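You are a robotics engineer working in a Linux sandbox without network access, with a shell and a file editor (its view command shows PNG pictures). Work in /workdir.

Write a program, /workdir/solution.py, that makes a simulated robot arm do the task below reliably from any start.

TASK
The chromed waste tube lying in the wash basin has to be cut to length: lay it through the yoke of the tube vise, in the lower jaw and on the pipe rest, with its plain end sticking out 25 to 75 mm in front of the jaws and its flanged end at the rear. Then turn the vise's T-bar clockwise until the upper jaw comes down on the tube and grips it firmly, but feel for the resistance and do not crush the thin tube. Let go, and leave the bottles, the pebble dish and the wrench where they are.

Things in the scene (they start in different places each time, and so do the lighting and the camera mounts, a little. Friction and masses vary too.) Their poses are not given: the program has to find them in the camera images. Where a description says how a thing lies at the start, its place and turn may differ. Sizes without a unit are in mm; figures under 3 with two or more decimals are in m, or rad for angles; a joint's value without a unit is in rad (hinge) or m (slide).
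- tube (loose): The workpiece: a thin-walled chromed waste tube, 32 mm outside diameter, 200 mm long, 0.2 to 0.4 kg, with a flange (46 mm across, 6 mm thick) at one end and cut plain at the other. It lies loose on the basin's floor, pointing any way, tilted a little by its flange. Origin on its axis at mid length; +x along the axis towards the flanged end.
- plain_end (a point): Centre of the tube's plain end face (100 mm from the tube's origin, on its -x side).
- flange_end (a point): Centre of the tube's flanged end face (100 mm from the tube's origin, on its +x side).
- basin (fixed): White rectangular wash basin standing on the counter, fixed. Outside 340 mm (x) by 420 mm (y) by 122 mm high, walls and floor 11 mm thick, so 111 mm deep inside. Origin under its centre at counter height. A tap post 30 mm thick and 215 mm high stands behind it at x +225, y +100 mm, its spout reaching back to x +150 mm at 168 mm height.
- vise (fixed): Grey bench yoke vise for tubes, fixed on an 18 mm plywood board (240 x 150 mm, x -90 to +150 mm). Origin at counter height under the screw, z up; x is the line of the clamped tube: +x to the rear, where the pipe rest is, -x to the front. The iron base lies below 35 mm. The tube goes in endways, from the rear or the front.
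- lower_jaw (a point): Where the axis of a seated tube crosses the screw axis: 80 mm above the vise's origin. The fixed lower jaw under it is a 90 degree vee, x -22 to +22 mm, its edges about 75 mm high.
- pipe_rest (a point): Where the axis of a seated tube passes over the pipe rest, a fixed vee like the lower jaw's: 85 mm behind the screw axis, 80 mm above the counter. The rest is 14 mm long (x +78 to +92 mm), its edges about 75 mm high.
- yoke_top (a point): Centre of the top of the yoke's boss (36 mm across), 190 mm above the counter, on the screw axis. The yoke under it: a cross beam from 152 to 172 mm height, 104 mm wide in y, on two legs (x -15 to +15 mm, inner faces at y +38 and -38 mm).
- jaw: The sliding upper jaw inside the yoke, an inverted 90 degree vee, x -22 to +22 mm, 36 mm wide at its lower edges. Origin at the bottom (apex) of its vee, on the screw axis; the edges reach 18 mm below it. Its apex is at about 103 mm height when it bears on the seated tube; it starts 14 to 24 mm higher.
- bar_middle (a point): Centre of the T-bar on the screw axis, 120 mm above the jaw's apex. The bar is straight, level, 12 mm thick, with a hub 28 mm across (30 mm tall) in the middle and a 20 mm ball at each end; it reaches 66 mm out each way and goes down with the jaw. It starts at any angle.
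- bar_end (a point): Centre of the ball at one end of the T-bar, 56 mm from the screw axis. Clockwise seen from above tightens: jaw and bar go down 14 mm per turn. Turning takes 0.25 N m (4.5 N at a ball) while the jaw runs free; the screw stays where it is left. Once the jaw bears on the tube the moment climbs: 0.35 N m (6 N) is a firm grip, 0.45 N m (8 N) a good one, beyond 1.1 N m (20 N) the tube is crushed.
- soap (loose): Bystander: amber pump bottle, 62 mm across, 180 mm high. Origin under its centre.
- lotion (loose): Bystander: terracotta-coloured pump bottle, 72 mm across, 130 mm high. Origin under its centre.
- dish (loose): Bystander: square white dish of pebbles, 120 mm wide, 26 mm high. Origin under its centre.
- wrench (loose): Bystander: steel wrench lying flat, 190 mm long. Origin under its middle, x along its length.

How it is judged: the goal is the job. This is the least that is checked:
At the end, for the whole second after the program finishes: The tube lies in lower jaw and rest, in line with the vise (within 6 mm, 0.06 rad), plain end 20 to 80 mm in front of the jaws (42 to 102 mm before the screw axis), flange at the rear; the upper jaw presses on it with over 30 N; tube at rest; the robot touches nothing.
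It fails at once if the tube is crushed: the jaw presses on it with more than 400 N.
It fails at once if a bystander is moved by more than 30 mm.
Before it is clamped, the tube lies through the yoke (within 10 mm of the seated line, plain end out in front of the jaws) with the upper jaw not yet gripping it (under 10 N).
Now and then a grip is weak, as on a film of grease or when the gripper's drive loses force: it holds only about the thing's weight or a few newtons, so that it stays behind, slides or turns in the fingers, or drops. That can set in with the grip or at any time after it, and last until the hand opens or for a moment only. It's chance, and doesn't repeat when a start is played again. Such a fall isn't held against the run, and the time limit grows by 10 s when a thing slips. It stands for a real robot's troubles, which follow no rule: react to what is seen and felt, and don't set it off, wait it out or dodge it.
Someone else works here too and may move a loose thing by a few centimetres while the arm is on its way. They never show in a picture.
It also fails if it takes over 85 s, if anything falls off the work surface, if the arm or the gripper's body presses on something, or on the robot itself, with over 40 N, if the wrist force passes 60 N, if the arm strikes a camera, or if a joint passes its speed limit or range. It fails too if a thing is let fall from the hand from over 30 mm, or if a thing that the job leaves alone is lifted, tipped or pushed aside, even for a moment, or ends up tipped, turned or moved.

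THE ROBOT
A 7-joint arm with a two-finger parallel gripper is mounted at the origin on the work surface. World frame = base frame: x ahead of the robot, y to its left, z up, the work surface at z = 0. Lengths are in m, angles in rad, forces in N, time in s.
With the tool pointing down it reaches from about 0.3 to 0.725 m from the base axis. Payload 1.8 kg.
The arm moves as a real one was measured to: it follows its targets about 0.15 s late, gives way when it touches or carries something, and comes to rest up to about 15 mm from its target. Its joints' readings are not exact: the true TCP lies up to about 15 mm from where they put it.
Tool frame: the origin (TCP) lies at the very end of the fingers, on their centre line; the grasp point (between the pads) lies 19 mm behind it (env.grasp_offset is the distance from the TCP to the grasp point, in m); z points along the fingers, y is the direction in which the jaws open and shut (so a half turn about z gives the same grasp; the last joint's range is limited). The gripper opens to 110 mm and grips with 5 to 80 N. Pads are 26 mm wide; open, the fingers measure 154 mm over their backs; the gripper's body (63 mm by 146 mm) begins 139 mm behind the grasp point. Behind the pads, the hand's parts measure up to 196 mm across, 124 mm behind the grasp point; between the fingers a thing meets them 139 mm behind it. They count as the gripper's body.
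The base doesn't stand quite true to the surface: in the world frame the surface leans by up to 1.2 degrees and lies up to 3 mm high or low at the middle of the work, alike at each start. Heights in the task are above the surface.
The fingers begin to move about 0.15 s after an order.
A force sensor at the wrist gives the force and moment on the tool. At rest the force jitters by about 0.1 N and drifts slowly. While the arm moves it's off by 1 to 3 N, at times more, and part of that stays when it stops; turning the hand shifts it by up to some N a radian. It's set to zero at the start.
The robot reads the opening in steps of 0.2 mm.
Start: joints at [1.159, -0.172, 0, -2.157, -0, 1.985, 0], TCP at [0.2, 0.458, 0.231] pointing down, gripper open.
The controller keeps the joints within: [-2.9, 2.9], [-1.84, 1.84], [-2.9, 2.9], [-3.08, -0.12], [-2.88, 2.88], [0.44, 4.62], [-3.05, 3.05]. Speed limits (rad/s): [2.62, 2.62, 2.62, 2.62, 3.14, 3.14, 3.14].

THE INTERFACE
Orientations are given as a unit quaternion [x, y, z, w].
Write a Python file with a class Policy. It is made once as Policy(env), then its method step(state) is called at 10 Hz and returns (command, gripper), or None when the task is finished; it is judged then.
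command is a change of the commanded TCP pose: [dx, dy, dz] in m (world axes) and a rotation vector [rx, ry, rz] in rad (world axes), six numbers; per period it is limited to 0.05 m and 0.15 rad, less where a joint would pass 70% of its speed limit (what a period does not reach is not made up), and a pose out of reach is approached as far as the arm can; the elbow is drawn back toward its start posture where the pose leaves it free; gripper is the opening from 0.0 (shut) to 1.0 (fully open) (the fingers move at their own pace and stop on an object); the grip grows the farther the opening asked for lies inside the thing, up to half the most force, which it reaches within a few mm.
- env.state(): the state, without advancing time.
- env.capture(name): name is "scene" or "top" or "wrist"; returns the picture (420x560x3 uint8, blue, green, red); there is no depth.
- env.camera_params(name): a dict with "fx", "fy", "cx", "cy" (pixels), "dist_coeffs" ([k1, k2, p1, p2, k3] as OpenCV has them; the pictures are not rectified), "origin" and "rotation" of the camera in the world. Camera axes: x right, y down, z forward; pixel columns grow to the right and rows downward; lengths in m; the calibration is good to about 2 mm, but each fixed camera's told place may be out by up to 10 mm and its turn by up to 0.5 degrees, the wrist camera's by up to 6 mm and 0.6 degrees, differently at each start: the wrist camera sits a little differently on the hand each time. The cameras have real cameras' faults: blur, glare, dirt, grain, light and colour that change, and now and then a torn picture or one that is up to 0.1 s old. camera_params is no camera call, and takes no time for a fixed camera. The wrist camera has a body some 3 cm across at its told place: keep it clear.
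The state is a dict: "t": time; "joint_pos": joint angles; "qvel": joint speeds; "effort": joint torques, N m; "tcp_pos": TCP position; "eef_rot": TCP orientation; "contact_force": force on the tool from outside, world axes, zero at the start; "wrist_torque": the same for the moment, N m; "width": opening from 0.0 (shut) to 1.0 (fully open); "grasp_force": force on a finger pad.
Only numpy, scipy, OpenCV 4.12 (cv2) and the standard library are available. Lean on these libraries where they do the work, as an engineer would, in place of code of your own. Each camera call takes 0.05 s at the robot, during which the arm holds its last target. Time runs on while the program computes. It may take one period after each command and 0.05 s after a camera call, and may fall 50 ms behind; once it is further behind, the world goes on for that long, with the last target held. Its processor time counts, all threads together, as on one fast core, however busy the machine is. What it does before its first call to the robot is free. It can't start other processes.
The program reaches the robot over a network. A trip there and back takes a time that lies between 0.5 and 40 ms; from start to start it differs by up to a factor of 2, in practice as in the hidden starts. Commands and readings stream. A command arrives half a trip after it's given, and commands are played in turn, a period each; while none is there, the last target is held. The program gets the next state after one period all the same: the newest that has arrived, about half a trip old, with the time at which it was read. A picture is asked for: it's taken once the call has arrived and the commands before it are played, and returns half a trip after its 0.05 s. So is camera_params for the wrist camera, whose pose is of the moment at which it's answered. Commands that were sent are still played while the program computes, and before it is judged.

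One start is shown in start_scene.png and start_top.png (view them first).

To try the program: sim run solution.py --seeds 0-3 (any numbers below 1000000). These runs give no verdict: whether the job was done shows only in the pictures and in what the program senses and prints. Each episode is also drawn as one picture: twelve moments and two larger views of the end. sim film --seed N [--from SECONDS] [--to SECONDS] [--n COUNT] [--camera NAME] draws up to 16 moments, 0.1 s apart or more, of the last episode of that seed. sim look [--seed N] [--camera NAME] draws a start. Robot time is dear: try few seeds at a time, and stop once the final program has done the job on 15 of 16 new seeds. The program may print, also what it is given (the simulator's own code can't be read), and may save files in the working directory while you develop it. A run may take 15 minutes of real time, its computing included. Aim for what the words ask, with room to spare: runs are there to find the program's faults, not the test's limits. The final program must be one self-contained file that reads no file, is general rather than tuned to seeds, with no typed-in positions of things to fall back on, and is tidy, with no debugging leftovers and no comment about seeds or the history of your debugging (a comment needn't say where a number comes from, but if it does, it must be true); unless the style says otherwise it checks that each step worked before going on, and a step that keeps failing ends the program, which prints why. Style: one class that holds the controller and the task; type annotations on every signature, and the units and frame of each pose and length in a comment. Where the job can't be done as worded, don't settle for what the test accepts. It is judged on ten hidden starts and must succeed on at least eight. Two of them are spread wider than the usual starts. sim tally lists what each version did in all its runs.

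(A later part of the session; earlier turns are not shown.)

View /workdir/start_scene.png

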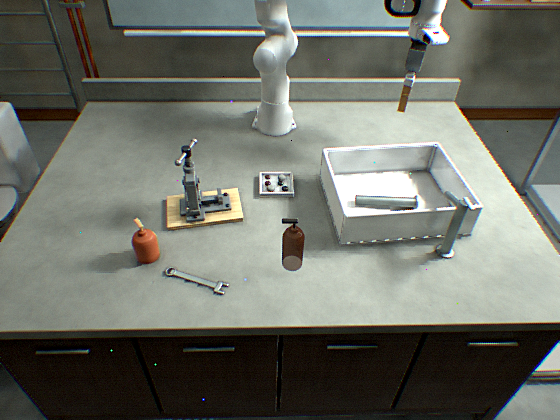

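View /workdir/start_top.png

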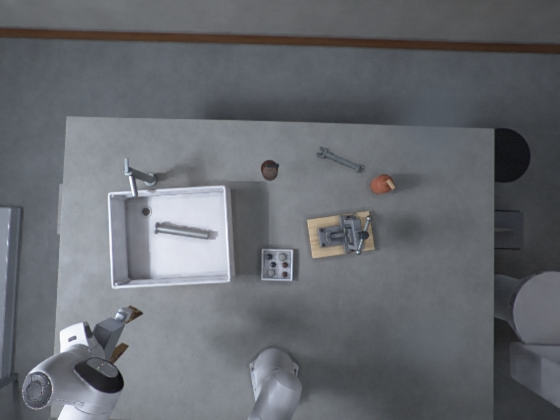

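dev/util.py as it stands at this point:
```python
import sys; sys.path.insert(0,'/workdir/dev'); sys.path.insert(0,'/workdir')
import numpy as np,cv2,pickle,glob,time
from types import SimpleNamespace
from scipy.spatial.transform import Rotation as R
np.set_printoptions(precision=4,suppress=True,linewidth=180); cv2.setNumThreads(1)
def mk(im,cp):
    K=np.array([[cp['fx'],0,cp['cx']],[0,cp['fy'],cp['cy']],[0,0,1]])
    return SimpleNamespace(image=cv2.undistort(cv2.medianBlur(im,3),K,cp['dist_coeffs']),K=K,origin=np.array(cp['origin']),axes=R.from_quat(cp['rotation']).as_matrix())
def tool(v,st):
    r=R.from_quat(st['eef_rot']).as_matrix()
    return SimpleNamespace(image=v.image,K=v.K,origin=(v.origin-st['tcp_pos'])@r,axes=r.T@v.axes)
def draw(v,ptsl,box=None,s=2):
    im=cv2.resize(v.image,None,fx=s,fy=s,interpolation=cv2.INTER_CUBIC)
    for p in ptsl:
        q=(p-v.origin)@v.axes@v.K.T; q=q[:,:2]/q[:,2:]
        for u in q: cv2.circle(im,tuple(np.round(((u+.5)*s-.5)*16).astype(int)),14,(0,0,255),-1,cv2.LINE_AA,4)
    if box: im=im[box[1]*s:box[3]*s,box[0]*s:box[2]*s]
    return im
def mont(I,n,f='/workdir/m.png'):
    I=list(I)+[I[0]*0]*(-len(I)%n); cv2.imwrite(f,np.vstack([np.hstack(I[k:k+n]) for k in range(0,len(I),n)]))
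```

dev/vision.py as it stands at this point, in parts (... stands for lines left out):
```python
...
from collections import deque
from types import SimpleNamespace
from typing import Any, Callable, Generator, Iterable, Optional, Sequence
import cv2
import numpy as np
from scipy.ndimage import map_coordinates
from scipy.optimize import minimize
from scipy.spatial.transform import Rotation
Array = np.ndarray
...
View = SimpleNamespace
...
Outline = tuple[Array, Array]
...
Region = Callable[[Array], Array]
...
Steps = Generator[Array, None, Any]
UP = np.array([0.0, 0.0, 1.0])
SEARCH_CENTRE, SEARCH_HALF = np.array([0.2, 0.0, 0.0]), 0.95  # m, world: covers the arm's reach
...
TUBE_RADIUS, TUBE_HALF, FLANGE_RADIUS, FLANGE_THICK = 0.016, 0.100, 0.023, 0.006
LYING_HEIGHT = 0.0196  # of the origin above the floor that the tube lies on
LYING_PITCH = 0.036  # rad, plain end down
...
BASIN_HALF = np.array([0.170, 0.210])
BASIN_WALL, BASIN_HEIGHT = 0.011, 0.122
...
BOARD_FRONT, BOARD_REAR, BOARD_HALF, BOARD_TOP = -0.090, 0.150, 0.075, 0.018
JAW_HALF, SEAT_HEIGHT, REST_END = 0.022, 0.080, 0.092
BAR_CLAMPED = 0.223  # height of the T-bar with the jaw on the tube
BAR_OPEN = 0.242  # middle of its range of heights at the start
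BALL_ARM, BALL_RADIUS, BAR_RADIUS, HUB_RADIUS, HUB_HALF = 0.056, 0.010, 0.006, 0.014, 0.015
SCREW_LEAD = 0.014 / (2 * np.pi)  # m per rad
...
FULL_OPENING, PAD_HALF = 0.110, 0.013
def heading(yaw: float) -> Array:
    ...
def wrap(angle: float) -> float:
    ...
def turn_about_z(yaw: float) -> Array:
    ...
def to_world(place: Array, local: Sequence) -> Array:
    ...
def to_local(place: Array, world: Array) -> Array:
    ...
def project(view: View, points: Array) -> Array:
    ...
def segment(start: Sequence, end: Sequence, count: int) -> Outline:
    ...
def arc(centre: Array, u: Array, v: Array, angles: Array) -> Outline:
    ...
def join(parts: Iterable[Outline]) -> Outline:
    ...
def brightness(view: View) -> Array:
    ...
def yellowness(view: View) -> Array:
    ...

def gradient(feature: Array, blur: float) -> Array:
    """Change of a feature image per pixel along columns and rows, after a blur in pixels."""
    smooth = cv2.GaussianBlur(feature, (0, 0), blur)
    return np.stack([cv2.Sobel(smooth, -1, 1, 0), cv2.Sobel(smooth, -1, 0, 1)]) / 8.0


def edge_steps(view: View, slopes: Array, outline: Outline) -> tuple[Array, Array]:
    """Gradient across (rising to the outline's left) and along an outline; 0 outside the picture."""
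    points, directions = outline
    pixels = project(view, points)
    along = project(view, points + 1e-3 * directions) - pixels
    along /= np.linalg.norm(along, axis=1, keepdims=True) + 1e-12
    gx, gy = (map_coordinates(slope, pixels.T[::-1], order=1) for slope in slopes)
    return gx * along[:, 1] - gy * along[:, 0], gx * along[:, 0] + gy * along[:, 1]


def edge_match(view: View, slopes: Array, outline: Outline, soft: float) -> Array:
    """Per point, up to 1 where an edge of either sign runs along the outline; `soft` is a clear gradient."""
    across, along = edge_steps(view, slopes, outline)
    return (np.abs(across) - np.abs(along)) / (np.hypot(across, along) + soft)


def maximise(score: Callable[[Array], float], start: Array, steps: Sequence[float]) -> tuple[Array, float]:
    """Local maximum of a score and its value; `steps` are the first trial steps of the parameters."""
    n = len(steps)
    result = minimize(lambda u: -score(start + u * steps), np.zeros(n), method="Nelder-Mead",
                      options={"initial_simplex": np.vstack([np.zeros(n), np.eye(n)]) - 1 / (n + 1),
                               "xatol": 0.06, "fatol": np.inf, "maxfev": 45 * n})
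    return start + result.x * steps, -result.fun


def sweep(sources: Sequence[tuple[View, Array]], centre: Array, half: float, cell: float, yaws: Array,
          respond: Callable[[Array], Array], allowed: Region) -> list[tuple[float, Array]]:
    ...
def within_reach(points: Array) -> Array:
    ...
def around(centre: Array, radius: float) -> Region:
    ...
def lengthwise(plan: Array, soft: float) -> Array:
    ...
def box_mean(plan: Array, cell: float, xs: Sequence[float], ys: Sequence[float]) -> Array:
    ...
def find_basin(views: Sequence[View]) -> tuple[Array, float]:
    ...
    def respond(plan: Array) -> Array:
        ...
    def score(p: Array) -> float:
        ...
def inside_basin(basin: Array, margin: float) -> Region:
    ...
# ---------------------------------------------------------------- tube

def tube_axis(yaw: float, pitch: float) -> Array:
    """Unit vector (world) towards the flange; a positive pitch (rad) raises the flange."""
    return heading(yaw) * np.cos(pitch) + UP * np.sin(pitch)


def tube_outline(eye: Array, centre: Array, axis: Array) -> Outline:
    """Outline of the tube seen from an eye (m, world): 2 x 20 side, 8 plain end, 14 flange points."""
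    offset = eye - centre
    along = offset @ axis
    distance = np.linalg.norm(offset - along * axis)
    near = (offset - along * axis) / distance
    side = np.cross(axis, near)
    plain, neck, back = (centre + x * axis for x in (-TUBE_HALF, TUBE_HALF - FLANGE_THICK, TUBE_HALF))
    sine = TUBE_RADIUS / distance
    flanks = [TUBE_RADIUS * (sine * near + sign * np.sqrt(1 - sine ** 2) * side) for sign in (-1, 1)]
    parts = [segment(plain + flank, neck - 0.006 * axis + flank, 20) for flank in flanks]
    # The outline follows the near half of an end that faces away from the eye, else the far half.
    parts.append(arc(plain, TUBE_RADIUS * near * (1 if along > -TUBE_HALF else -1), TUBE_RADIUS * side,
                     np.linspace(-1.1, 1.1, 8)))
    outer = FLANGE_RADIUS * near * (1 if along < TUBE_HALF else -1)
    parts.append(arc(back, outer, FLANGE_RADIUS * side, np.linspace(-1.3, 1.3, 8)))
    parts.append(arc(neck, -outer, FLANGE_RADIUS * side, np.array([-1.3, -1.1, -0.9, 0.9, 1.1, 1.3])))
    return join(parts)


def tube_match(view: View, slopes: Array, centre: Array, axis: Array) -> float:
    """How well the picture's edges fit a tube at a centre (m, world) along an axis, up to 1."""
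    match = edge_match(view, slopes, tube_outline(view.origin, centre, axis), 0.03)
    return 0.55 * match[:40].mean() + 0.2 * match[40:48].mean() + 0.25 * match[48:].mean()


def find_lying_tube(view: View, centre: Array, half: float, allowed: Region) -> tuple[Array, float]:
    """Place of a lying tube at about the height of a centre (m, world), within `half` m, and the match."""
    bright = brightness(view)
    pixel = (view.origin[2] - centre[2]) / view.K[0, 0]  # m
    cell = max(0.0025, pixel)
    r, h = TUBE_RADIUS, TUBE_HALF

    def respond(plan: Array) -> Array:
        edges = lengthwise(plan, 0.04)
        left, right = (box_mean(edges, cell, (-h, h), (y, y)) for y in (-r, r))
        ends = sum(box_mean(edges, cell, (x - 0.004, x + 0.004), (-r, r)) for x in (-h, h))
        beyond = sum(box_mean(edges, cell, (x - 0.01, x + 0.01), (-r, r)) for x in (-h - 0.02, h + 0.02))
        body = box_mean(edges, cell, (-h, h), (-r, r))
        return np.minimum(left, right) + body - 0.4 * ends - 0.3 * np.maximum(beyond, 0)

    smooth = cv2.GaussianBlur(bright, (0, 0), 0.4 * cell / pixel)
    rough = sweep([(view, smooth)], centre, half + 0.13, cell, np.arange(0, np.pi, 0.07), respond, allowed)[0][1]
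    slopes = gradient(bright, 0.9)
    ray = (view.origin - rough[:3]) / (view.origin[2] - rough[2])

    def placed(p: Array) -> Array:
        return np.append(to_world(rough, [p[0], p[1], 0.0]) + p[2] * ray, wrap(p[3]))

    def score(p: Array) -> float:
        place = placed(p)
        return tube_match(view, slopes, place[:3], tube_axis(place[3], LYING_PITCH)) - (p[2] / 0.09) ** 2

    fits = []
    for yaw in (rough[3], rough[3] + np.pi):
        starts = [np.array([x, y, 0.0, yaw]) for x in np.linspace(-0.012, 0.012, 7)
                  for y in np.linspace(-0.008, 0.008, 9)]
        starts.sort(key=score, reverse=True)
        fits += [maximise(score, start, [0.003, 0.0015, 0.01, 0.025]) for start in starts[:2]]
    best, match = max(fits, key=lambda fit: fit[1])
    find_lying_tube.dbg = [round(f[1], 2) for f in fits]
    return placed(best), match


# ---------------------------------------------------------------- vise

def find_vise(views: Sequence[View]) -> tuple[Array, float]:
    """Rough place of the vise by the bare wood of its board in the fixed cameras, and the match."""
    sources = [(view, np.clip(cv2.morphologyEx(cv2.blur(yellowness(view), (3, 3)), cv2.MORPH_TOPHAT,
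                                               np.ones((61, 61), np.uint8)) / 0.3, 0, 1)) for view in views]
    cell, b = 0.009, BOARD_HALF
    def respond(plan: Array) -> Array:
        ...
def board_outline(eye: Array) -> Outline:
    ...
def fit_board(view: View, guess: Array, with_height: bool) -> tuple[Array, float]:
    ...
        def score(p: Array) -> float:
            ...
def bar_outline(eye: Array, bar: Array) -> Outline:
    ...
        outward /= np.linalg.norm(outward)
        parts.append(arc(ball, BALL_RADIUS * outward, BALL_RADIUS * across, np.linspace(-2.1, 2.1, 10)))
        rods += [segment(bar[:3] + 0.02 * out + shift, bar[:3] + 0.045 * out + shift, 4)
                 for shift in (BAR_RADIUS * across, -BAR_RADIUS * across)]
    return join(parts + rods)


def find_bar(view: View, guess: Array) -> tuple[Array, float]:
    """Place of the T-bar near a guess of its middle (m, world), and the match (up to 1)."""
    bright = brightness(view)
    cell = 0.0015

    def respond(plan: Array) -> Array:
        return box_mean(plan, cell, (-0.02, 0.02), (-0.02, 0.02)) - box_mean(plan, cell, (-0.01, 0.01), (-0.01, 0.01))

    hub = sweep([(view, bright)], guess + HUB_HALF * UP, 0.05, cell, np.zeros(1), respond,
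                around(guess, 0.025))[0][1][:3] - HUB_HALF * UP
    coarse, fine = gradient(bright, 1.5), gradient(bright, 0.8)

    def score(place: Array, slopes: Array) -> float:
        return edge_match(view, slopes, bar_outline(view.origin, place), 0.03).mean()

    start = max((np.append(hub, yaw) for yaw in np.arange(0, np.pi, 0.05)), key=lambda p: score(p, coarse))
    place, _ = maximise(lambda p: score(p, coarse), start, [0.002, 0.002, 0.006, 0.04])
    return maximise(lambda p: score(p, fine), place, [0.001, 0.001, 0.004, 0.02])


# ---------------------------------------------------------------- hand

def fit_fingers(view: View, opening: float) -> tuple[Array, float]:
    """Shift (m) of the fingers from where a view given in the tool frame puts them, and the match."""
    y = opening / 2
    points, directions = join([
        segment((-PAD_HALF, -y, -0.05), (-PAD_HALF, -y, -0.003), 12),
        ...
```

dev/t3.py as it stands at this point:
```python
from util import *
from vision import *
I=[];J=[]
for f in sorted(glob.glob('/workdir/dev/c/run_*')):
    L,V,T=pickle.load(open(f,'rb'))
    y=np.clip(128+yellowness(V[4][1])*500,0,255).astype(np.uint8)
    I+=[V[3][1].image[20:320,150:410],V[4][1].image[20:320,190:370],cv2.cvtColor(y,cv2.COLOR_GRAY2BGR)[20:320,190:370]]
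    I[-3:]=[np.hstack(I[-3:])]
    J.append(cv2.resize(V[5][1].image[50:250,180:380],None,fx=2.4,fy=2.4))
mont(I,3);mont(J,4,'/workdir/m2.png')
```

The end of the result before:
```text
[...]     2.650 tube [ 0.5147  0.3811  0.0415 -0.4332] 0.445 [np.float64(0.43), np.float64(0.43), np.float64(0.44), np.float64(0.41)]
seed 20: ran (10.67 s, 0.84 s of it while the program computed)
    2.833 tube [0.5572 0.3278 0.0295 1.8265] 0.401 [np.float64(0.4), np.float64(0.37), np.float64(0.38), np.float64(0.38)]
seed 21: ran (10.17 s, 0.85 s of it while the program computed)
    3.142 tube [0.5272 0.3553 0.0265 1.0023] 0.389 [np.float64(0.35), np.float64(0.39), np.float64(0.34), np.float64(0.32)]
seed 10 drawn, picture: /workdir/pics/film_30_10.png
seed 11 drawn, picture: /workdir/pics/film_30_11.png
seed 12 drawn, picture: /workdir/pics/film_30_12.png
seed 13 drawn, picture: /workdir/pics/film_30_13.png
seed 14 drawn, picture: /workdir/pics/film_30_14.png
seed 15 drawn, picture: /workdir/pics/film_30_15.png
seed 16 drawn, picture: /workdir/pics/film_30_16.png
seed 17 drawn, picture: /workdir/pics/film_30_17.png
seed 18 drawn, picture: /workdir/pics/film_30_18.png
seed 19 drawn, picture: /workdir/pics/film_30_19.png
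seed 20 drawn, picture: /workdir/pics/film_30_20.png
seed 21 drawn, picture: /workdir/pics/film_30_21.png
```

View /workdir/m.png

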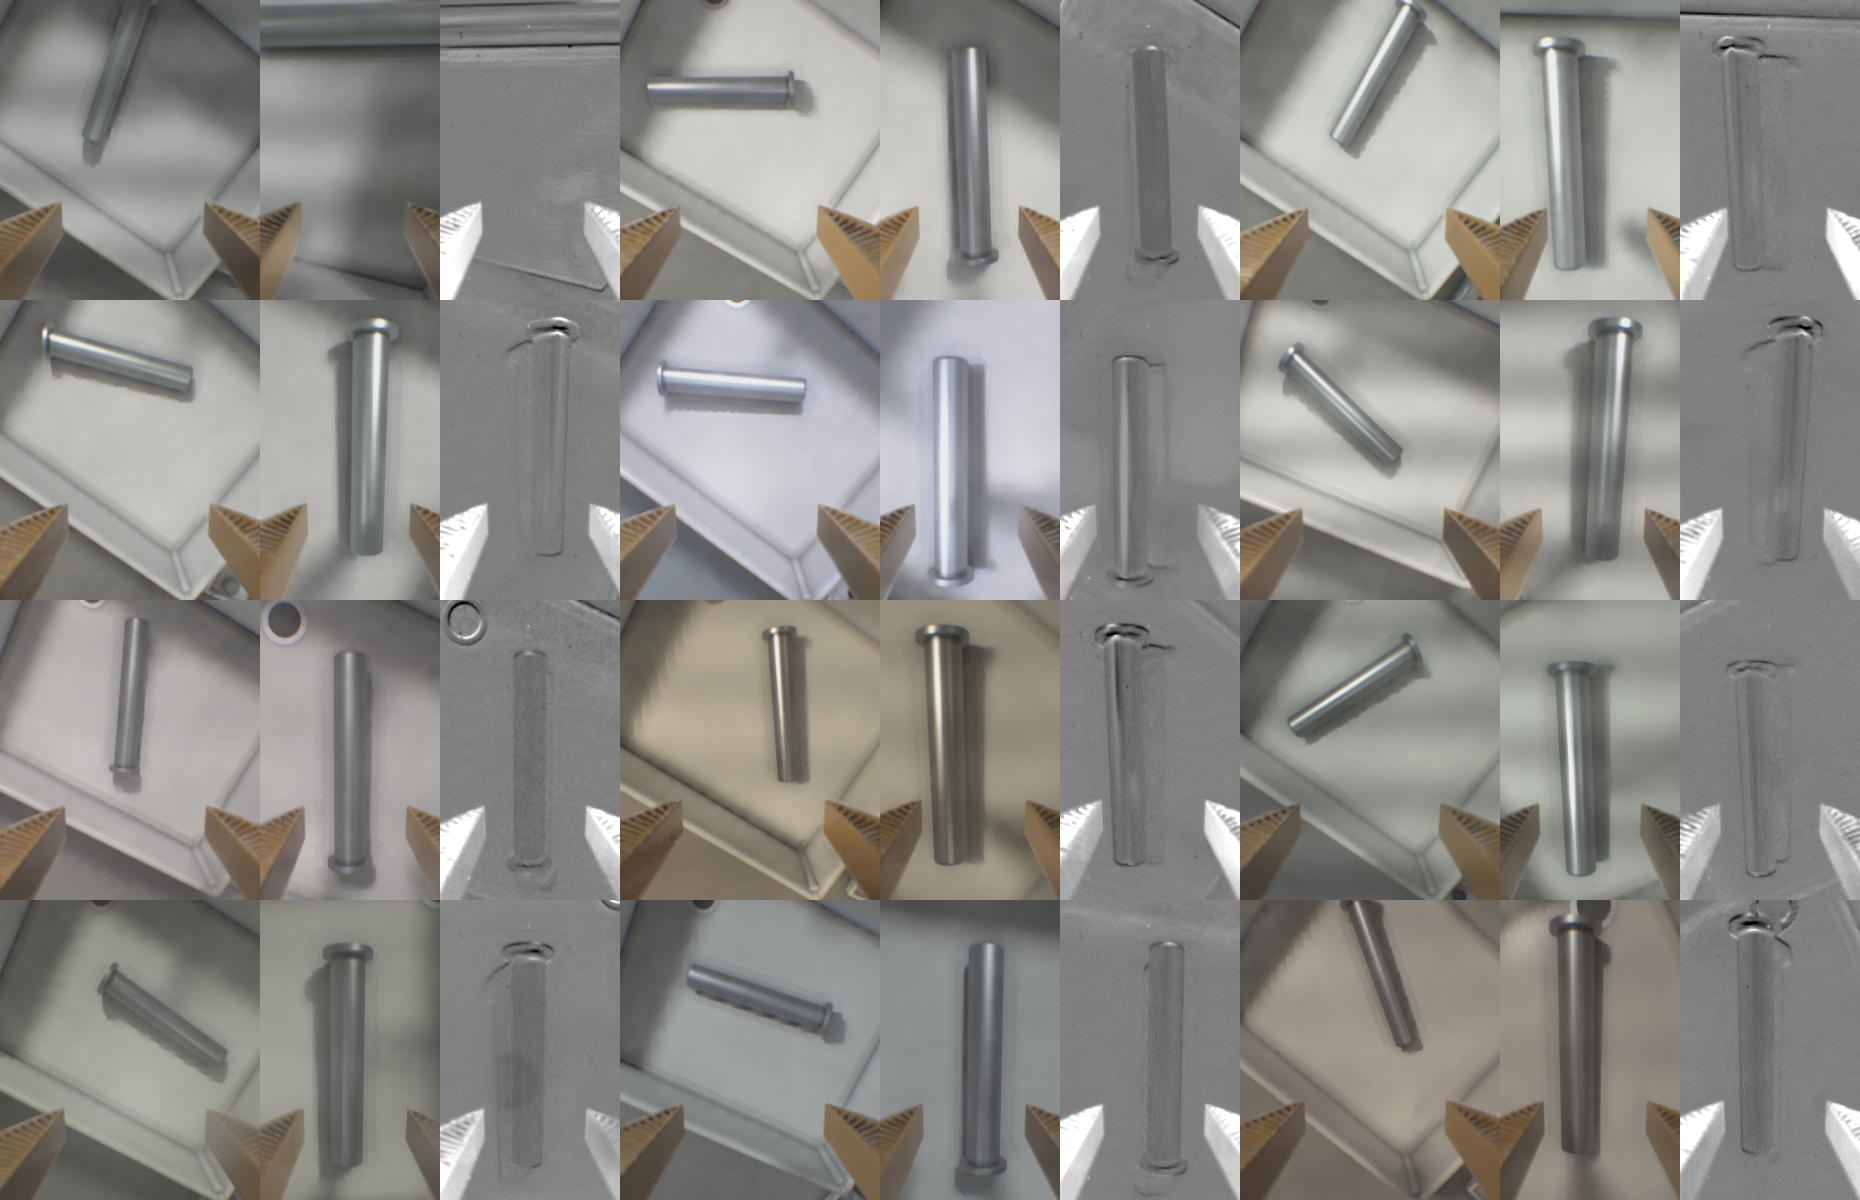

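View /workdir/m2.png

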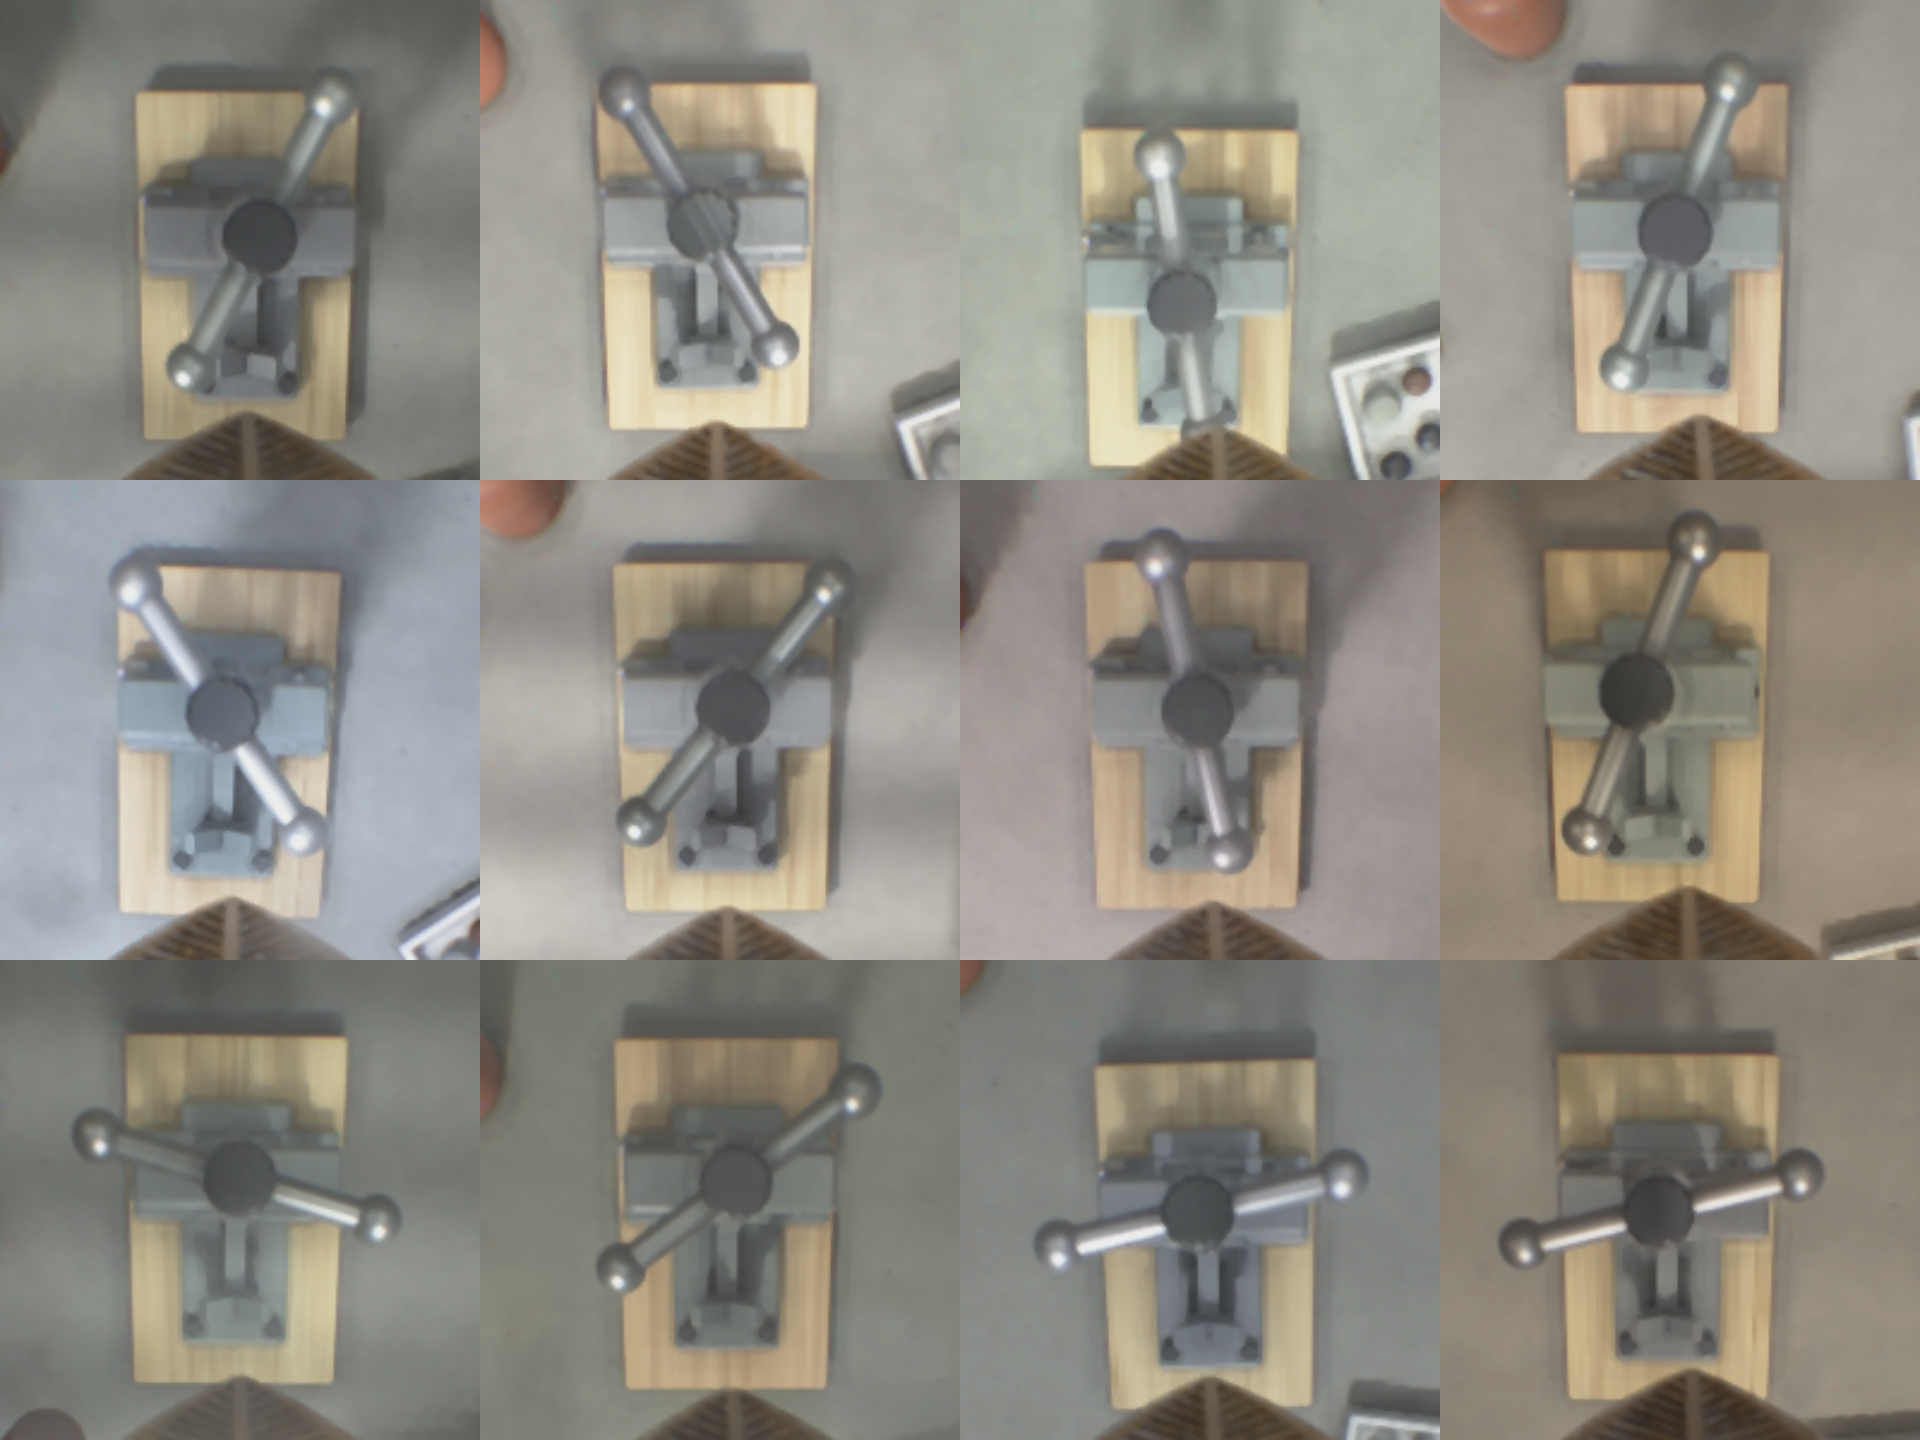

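```bash
cd /workdir; python3 - <<'E'
s=open('dev/vision.py').read()
a=s.index('def edge_steps('); b=s.index('def maximise(')
s=s[:a]+'''def edge_steps(view: View, slopes: Array, outline: Outline, shifts: Array = np.zeros(3)) -> tuple[Array, Array]:
    """Gradient across (rising to the outline's left) and along an outline; 0 outside the picture.

    With several shifts (k x 1 x 3, m) of the outline, there is a row of results for each.
    """
    points, directions = outline
    along = project(view, points + 1e-3 * directions) - project(view, points)
    along /= np.linalg.norm(along, axis=1, keepdims=True) + 1e-12
    pixels = np.moveaxis(project(view, points + shifts), -1, 0)[::-1]
    gx, gy = (map_coordinates(slope, pixels, order=1) for slope in slopes)
    return gx * along[:, 1] - gy * along[:, 0], gx * along[:, 0] + gy * along[:, 1]


def edge_match(view: View, slopes: Array, outline: Outline, soft: float, shifts: Array = np.zeros(3)) -> Array:
    """Per point, up to 1 where an edge of either sign runs along the outline; `soft` is a clear gradient."""
    across, along = edge_steps(view, slopes, outline, shifts)
    return (np.abs(across) - np.abs(along)) / (np.hypot(across, along) + soft)


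def sharp_edges(view: View) -> Array:
    """Brightness gradient with soft shading taken out, so that outlines stand out from highlights and shade."""
    bright = brightness(view)
    slopes = gradient(bright, 0.7)
    strength = cv2.magnitude(*slopes)
    peak = np.maximum(strength - 0.8 * cv2.GaussianBlur(strength, (0, 0), 1.6), 0.0)
    return slopes * (cv2.GaussianBlur(peak, (0, 0), 0.6) / (strength + 1e-3))


def grid_of(*ranges: Array) -> Array:
    """All combinations of some values, one to a row."""
    return np.stack(np.meshgrid(*ranges), axis=-1).reshape(-1, len(ranges))


'''+s[b:]
a=s.index('def tube_outline('); b=s.index('def find_lying_tube(')
s=s[:a]+'''def tube_outline(eye: Array, centre: Array, axis: Array) -> Outline:
    """Outline of the tube seen from an eye (m): 2 x 12 side, 10 plain end and 28 flange points."""
    offset = eye - centre
    along = offset @ axis
    distance = np.linalg.norm(offset - along * axis)
    near = (offset - along * axis) / distance
    side = np.cross(axis, near)
    plain, neck, back = (centre + x * axis for x in (-TUBE_HALF, TUBE_HALF - FLANGE_THICK, TUBE_HALF))
    sine = TUBE_RADIUS / distance
    flanks = [TUBE_RADIUS * (sine * near + sign * np.sqrt(1 - sine ** 2) * side) for sign in (-1, 1)]
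    parts = [segment(plain + flank, neck - 0.006 * axis + flank, 12) for flank in flanks]
    # The outline follows the near half of an end that faces away from the eye, else the far half.
    parts.append(arc(plain, TUBE_RADIUS * near * (1 if along > -TUBE_HALF else -1), TUBE_RADIUS * side,
                     np.linspace(-1.2, 1.2, 10)))
    outer, wide = FLANGE_RADIUS * near * (1 if along < TUBE_HALF else -1), FLANGE_RADIUS * side
    parts.append(arc(back, outer, wide, np.linspace(-1.2, 1.2, 14)))
    parts.append(arc(neck, -outer, wide, np.array([-1.3, -1.15, -1.0, -0.85, 0.85, 1.0, 1.15, 1.3])))
    parts += [segment(neck + tip, back + tip, 3) for tip in (wide, -wide)]
    return join(parts)


def tube_match(view: View, edges: Array, centre: Array, axis: Array, shifts: Array = np.zeros(3)) -> Array:
    """How well sharp edges fit a tube at a centre (m) along an axis, up to 1; see edge_steps for shifts."""
    match = edge_match(view, edges, tube_outline(view.origin, centre, axis), SOFT, shifts)
    return 0.35 * match[..., :24].mean(-1) + 0.2 * match[..., 24:34].mean(-1) + 0.45 * match[..., 34:].mean(-1)
SOFT=0.012

'''+s[b:]
a=s.index('    slopes = gradient(bright, 0.9)\n    ray'); b=s.index('# ---------------------------------------------------------------- vise')
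s=s[:a]+'''    edges = sharp_edges(view)
    # A change of height is taken along the line of sight, so that it only scales the tube's image.
    ray = (view.origin - rough[:3]) / (view.origin[2] - rough[2])
    basis = np.array([heading(rough[3]), heading(rough[3] + np.pi / 2), ray])
    trials = grid_of(np.arange(-0.015, 0.016, 0.002), np.arange(-0.012, 0.0121, 0.0015), np.arange(-0.018, 0.019, 0.009))

    def score(p: Array) -> float:
        return tube_match(view, edges, rough[:3] + p[:3] @ basis, tube_axis(p[3], LYING_PITCH))

    fits = []
    for end in (0.0, np.pi):
        starts = []
        for yaw in rough[3] + end + np.arange(-0.06, 0.061, 0.03):
            scores = tube_match(view, edges, rough[:3], tube_axis(yaw, LYING_PITCH), (trials @ basis)[:, None])
            starts.append((scores.max(), np.append(trials[scores.argmax()], yaw)))
        starts.sort(key=lambda start: -start[0])
        fits += [maximise(score, start, [0.0015, 0.001, 0.005, 0.015]) for _, start in starts[:2]]
    best, match = max(fits, key=lambda fit: fit[1])
    find_lying_tube.dbg = np.array([round(f[1], 2) for f in fits])
    return np.append(rough[:3] + best[:3] @ basis, wrap(best[3])), match


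'''+s[b:]
a=s.index('def find_bar('); b=s.index('# ---------------------------------------------------------------- hand')
s=s[:a]+'''def find_bar(view: View, guess: Array) -> tuple[Array, float]:
    """Place of the T-bar near a guess of its middle (m, world), and the match (up to 1)."""
    edges = sharp_edges(view)
    ticks = np.arange(-0.012, 0.0121, 0.0015)
    shifts = grid_of(ticks, ticks, np.zeros(1))
    starts = []
    for yaw in np.arange(0, np.pi, 0.04):
        outline = bar_outline(view.origin, np.append(guess, yaw))
        scores = edge_match(view, edges, outline, SOFT, shifts[:, None]).mean(-1)
        starts.append((scores.max(), np.append(guess + shifts[scores.argmax()], yaw)))
    starts.sort(key=lambda start: -start[0])
    return max((maximise(lambda p: edge_match(view, edges, bar_outline(view.origin, p), SOFT).mean(),
                         start + (0.0, 0.0, dz, 0.0), [0.001, 0.001, 0.004, 0.02])
                for _, start in starts[:2] for dz in (-0.004, 0.004)), key=lambda fit: fit[1])


'''+s[b:]
open('dev/vision.py','w').write(s)
E
cat > dev/t3.py <<'E'
from util import *
from vision import *
I=[];J=[]
for f in sorted(glob.glob('/workdir/dev/c/run_*'))+glob.glob('/workdir/dev/old/run*'):
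    L,V,T=pickle.load(open(f,'rb'));b=V[3][5]; t0=time.time()
    t,m=find_lying_tube(V[3][1],b[:3]+[0,0,.031],.18,inside_basin(b,.01));d=find_lying_tube.dbg;t1=time.time()
    t2,m2=find_lying_tube(V[4][1],t[:3],.05,around(t,.06));t3=time.time()
    print(t,d,t2-t,find_lying_tube.dbg,'%.2f %.2f'%(t1-t0,t3-t1),end=' ')
    o=lambda v,t:[tube_outline(v.origin,t[:3],tube_axis(t[3],.036))[0]]
    I.append(np.hstack([draw(V[3][1],o(V[3][1],t),(150,0,410,320),1),draw(V[4][1],o(V[4][1],t2),(190,0,370,320),1)]))
    v=V[5 if 'old' not in f else 8];vi,mv=fit_board(v[1],v[4],True);t0=time.time();bar,mb=find_bar(v[1],vi[:3]+[0,0,.242])
    print(to_local(vi,bar[:3]),'%.2f %.2f %.2f'%(mv,mb,time.time()-t0))
    J.append(draw(v[1],[bar_outline(v[1].origin,bar)[0],to_world(vi,board_outline(to_local(vi,v[1].origin))[0])],(180,50,380,250)))
mont(I,4);mont(J,5,'/workdir/m2.png')
E
python3 dev/t3.py
```

View /workdir/m.png

View /workdir/m2.png

```text
[0.537  0.2485 0.0456 1.7883] [0.27 0.26 0.23 0.23] [ 0.0032 -0.0062  0.0009 -0.0771] [0.16 0.17 0.16 0.16] 0.26 0.17 [0.0034 0.0018 0.24  ] 0.36 0.40 0.18
[ 0.4801  0.3142  0.0475 -1.0953] [0.28 0.28 0.3  0.31] [ 0.0061  0.0081 -0.0087  0.0347] [0.32 0.33 0.41 0.41] 0.26 0.18 [0.0055 0.0016 0.2348] 0.29 0.54 0.18
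[ 0.5305  0.2811  0.0212 -0.0823] [0.31 0.32 0.39 0.39] [-0.0031  0.0128 -0.003   0.0614] [0.32 0.31 0.3  0.27] 0.26 0.17 [-0.007  -0.0007  0.2339] 0.29 0.36 0.19
[ 0.5516  0.3318  0.0283 -1.3194] [0.33 0.33 0.36 0.29] [-0.0048 -0.0041 -0.0128  3.2674] [0.31 0.31 0.29 0.24] 0.25 0.17 [ 0.0061 -0.0009  0.2432] 0.35 0.49 0.19
[0.4855 0.3221 0.0128 2.0352] [0.34 0.33 0.3  0.28] [ 0.0046  0.0179  0.0215 -3.1515] [0.28 0.25 0.31 0.23] 0.26 0.17 [0.0036 0.0018 0.2379] 0.29 0.44 0.17
[0.4432 0.3677 0.0193 1.4759] [0.32 0.28 0.26 0.23] [ 0.0179  0.0185  0.0201 -0.0368] [0.56 0.56 0.34 0.26] 0.24 0.17 [ 0.0048 -0.0012  0.243 ] 0.36 0.47 0.16
[ 0.4969  0.3698  0.0417 -2.6077] [0.27 0.27 0.32 0.32] [-0.0033  0.003  -0.0014  0.0109] [0.3  0.25 0.39 0.39] 0.24 0.17 [ 0.007  -0.0008  0.2368] 0.39 0.43 0.17
[ 0.5207  0.2792  0.0493 -2.5239] [0.36 0.35 0.36 0.34] [-0.0099  0.0127 -0.0104  3.207 ] [0.61 0.34 0.4  0.35] 0.24 0.17 [ 0.0063 -0.0003  0.2414] 0.38 0.53 0.17
[ 0.5138  0.3805  0.0495 -0.4338] [0.31 0.32 0.36 0.34] [-0.001   0.0195 -0.0084  0.0299] [0.32 0.31 0.57 0.35] 0.24 0.18 [0.0048 0.0014 0.2418] 0.46 0.47 0.17
[0.5354 0.2988 0.0405 1.5652] [0.43 0.43 0.3  0.3 ] [-0.0026  0.0049 -0.0009  0.0053] [0.53 0.53 0.33 0.3 ] 0.23 0.17 [0.0047 0.0008 0.2366] 0.42 0.47 0.17
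[ 0.5653  0.3285  0.0386 -1.3211] [0.32 0.26 0.38 0.38] [-0.001   0.0037 -0.      0.0062] [0.33 0.33 0.5  0.5 ] 0.24 0.17 [0.0026 0.0002 0.2426] 0.35 0.48 0.17
[0.5293 0.3758 0.0399 1.0066] [0.39 0.39 0.25 0.24] [-0.0037  0.0036 -0.0004  0.002 ] [0.47 0.47 0.38 0.32] 0.24 0.16 [ 0.0032 -0.0018  0.2367] 0.33 0.54 0.17
[0.5398 0.2349 0.0135 0.0196] [0.35 0.34 0.31 0.32] [ 0.0046 -0.0022 -0.0005 -3.1274] [0.27 0.27 0.29 0.26] 0.24 0.16 [0.0014 0.0009 0.2442] 0.35 0.53 0.18
```

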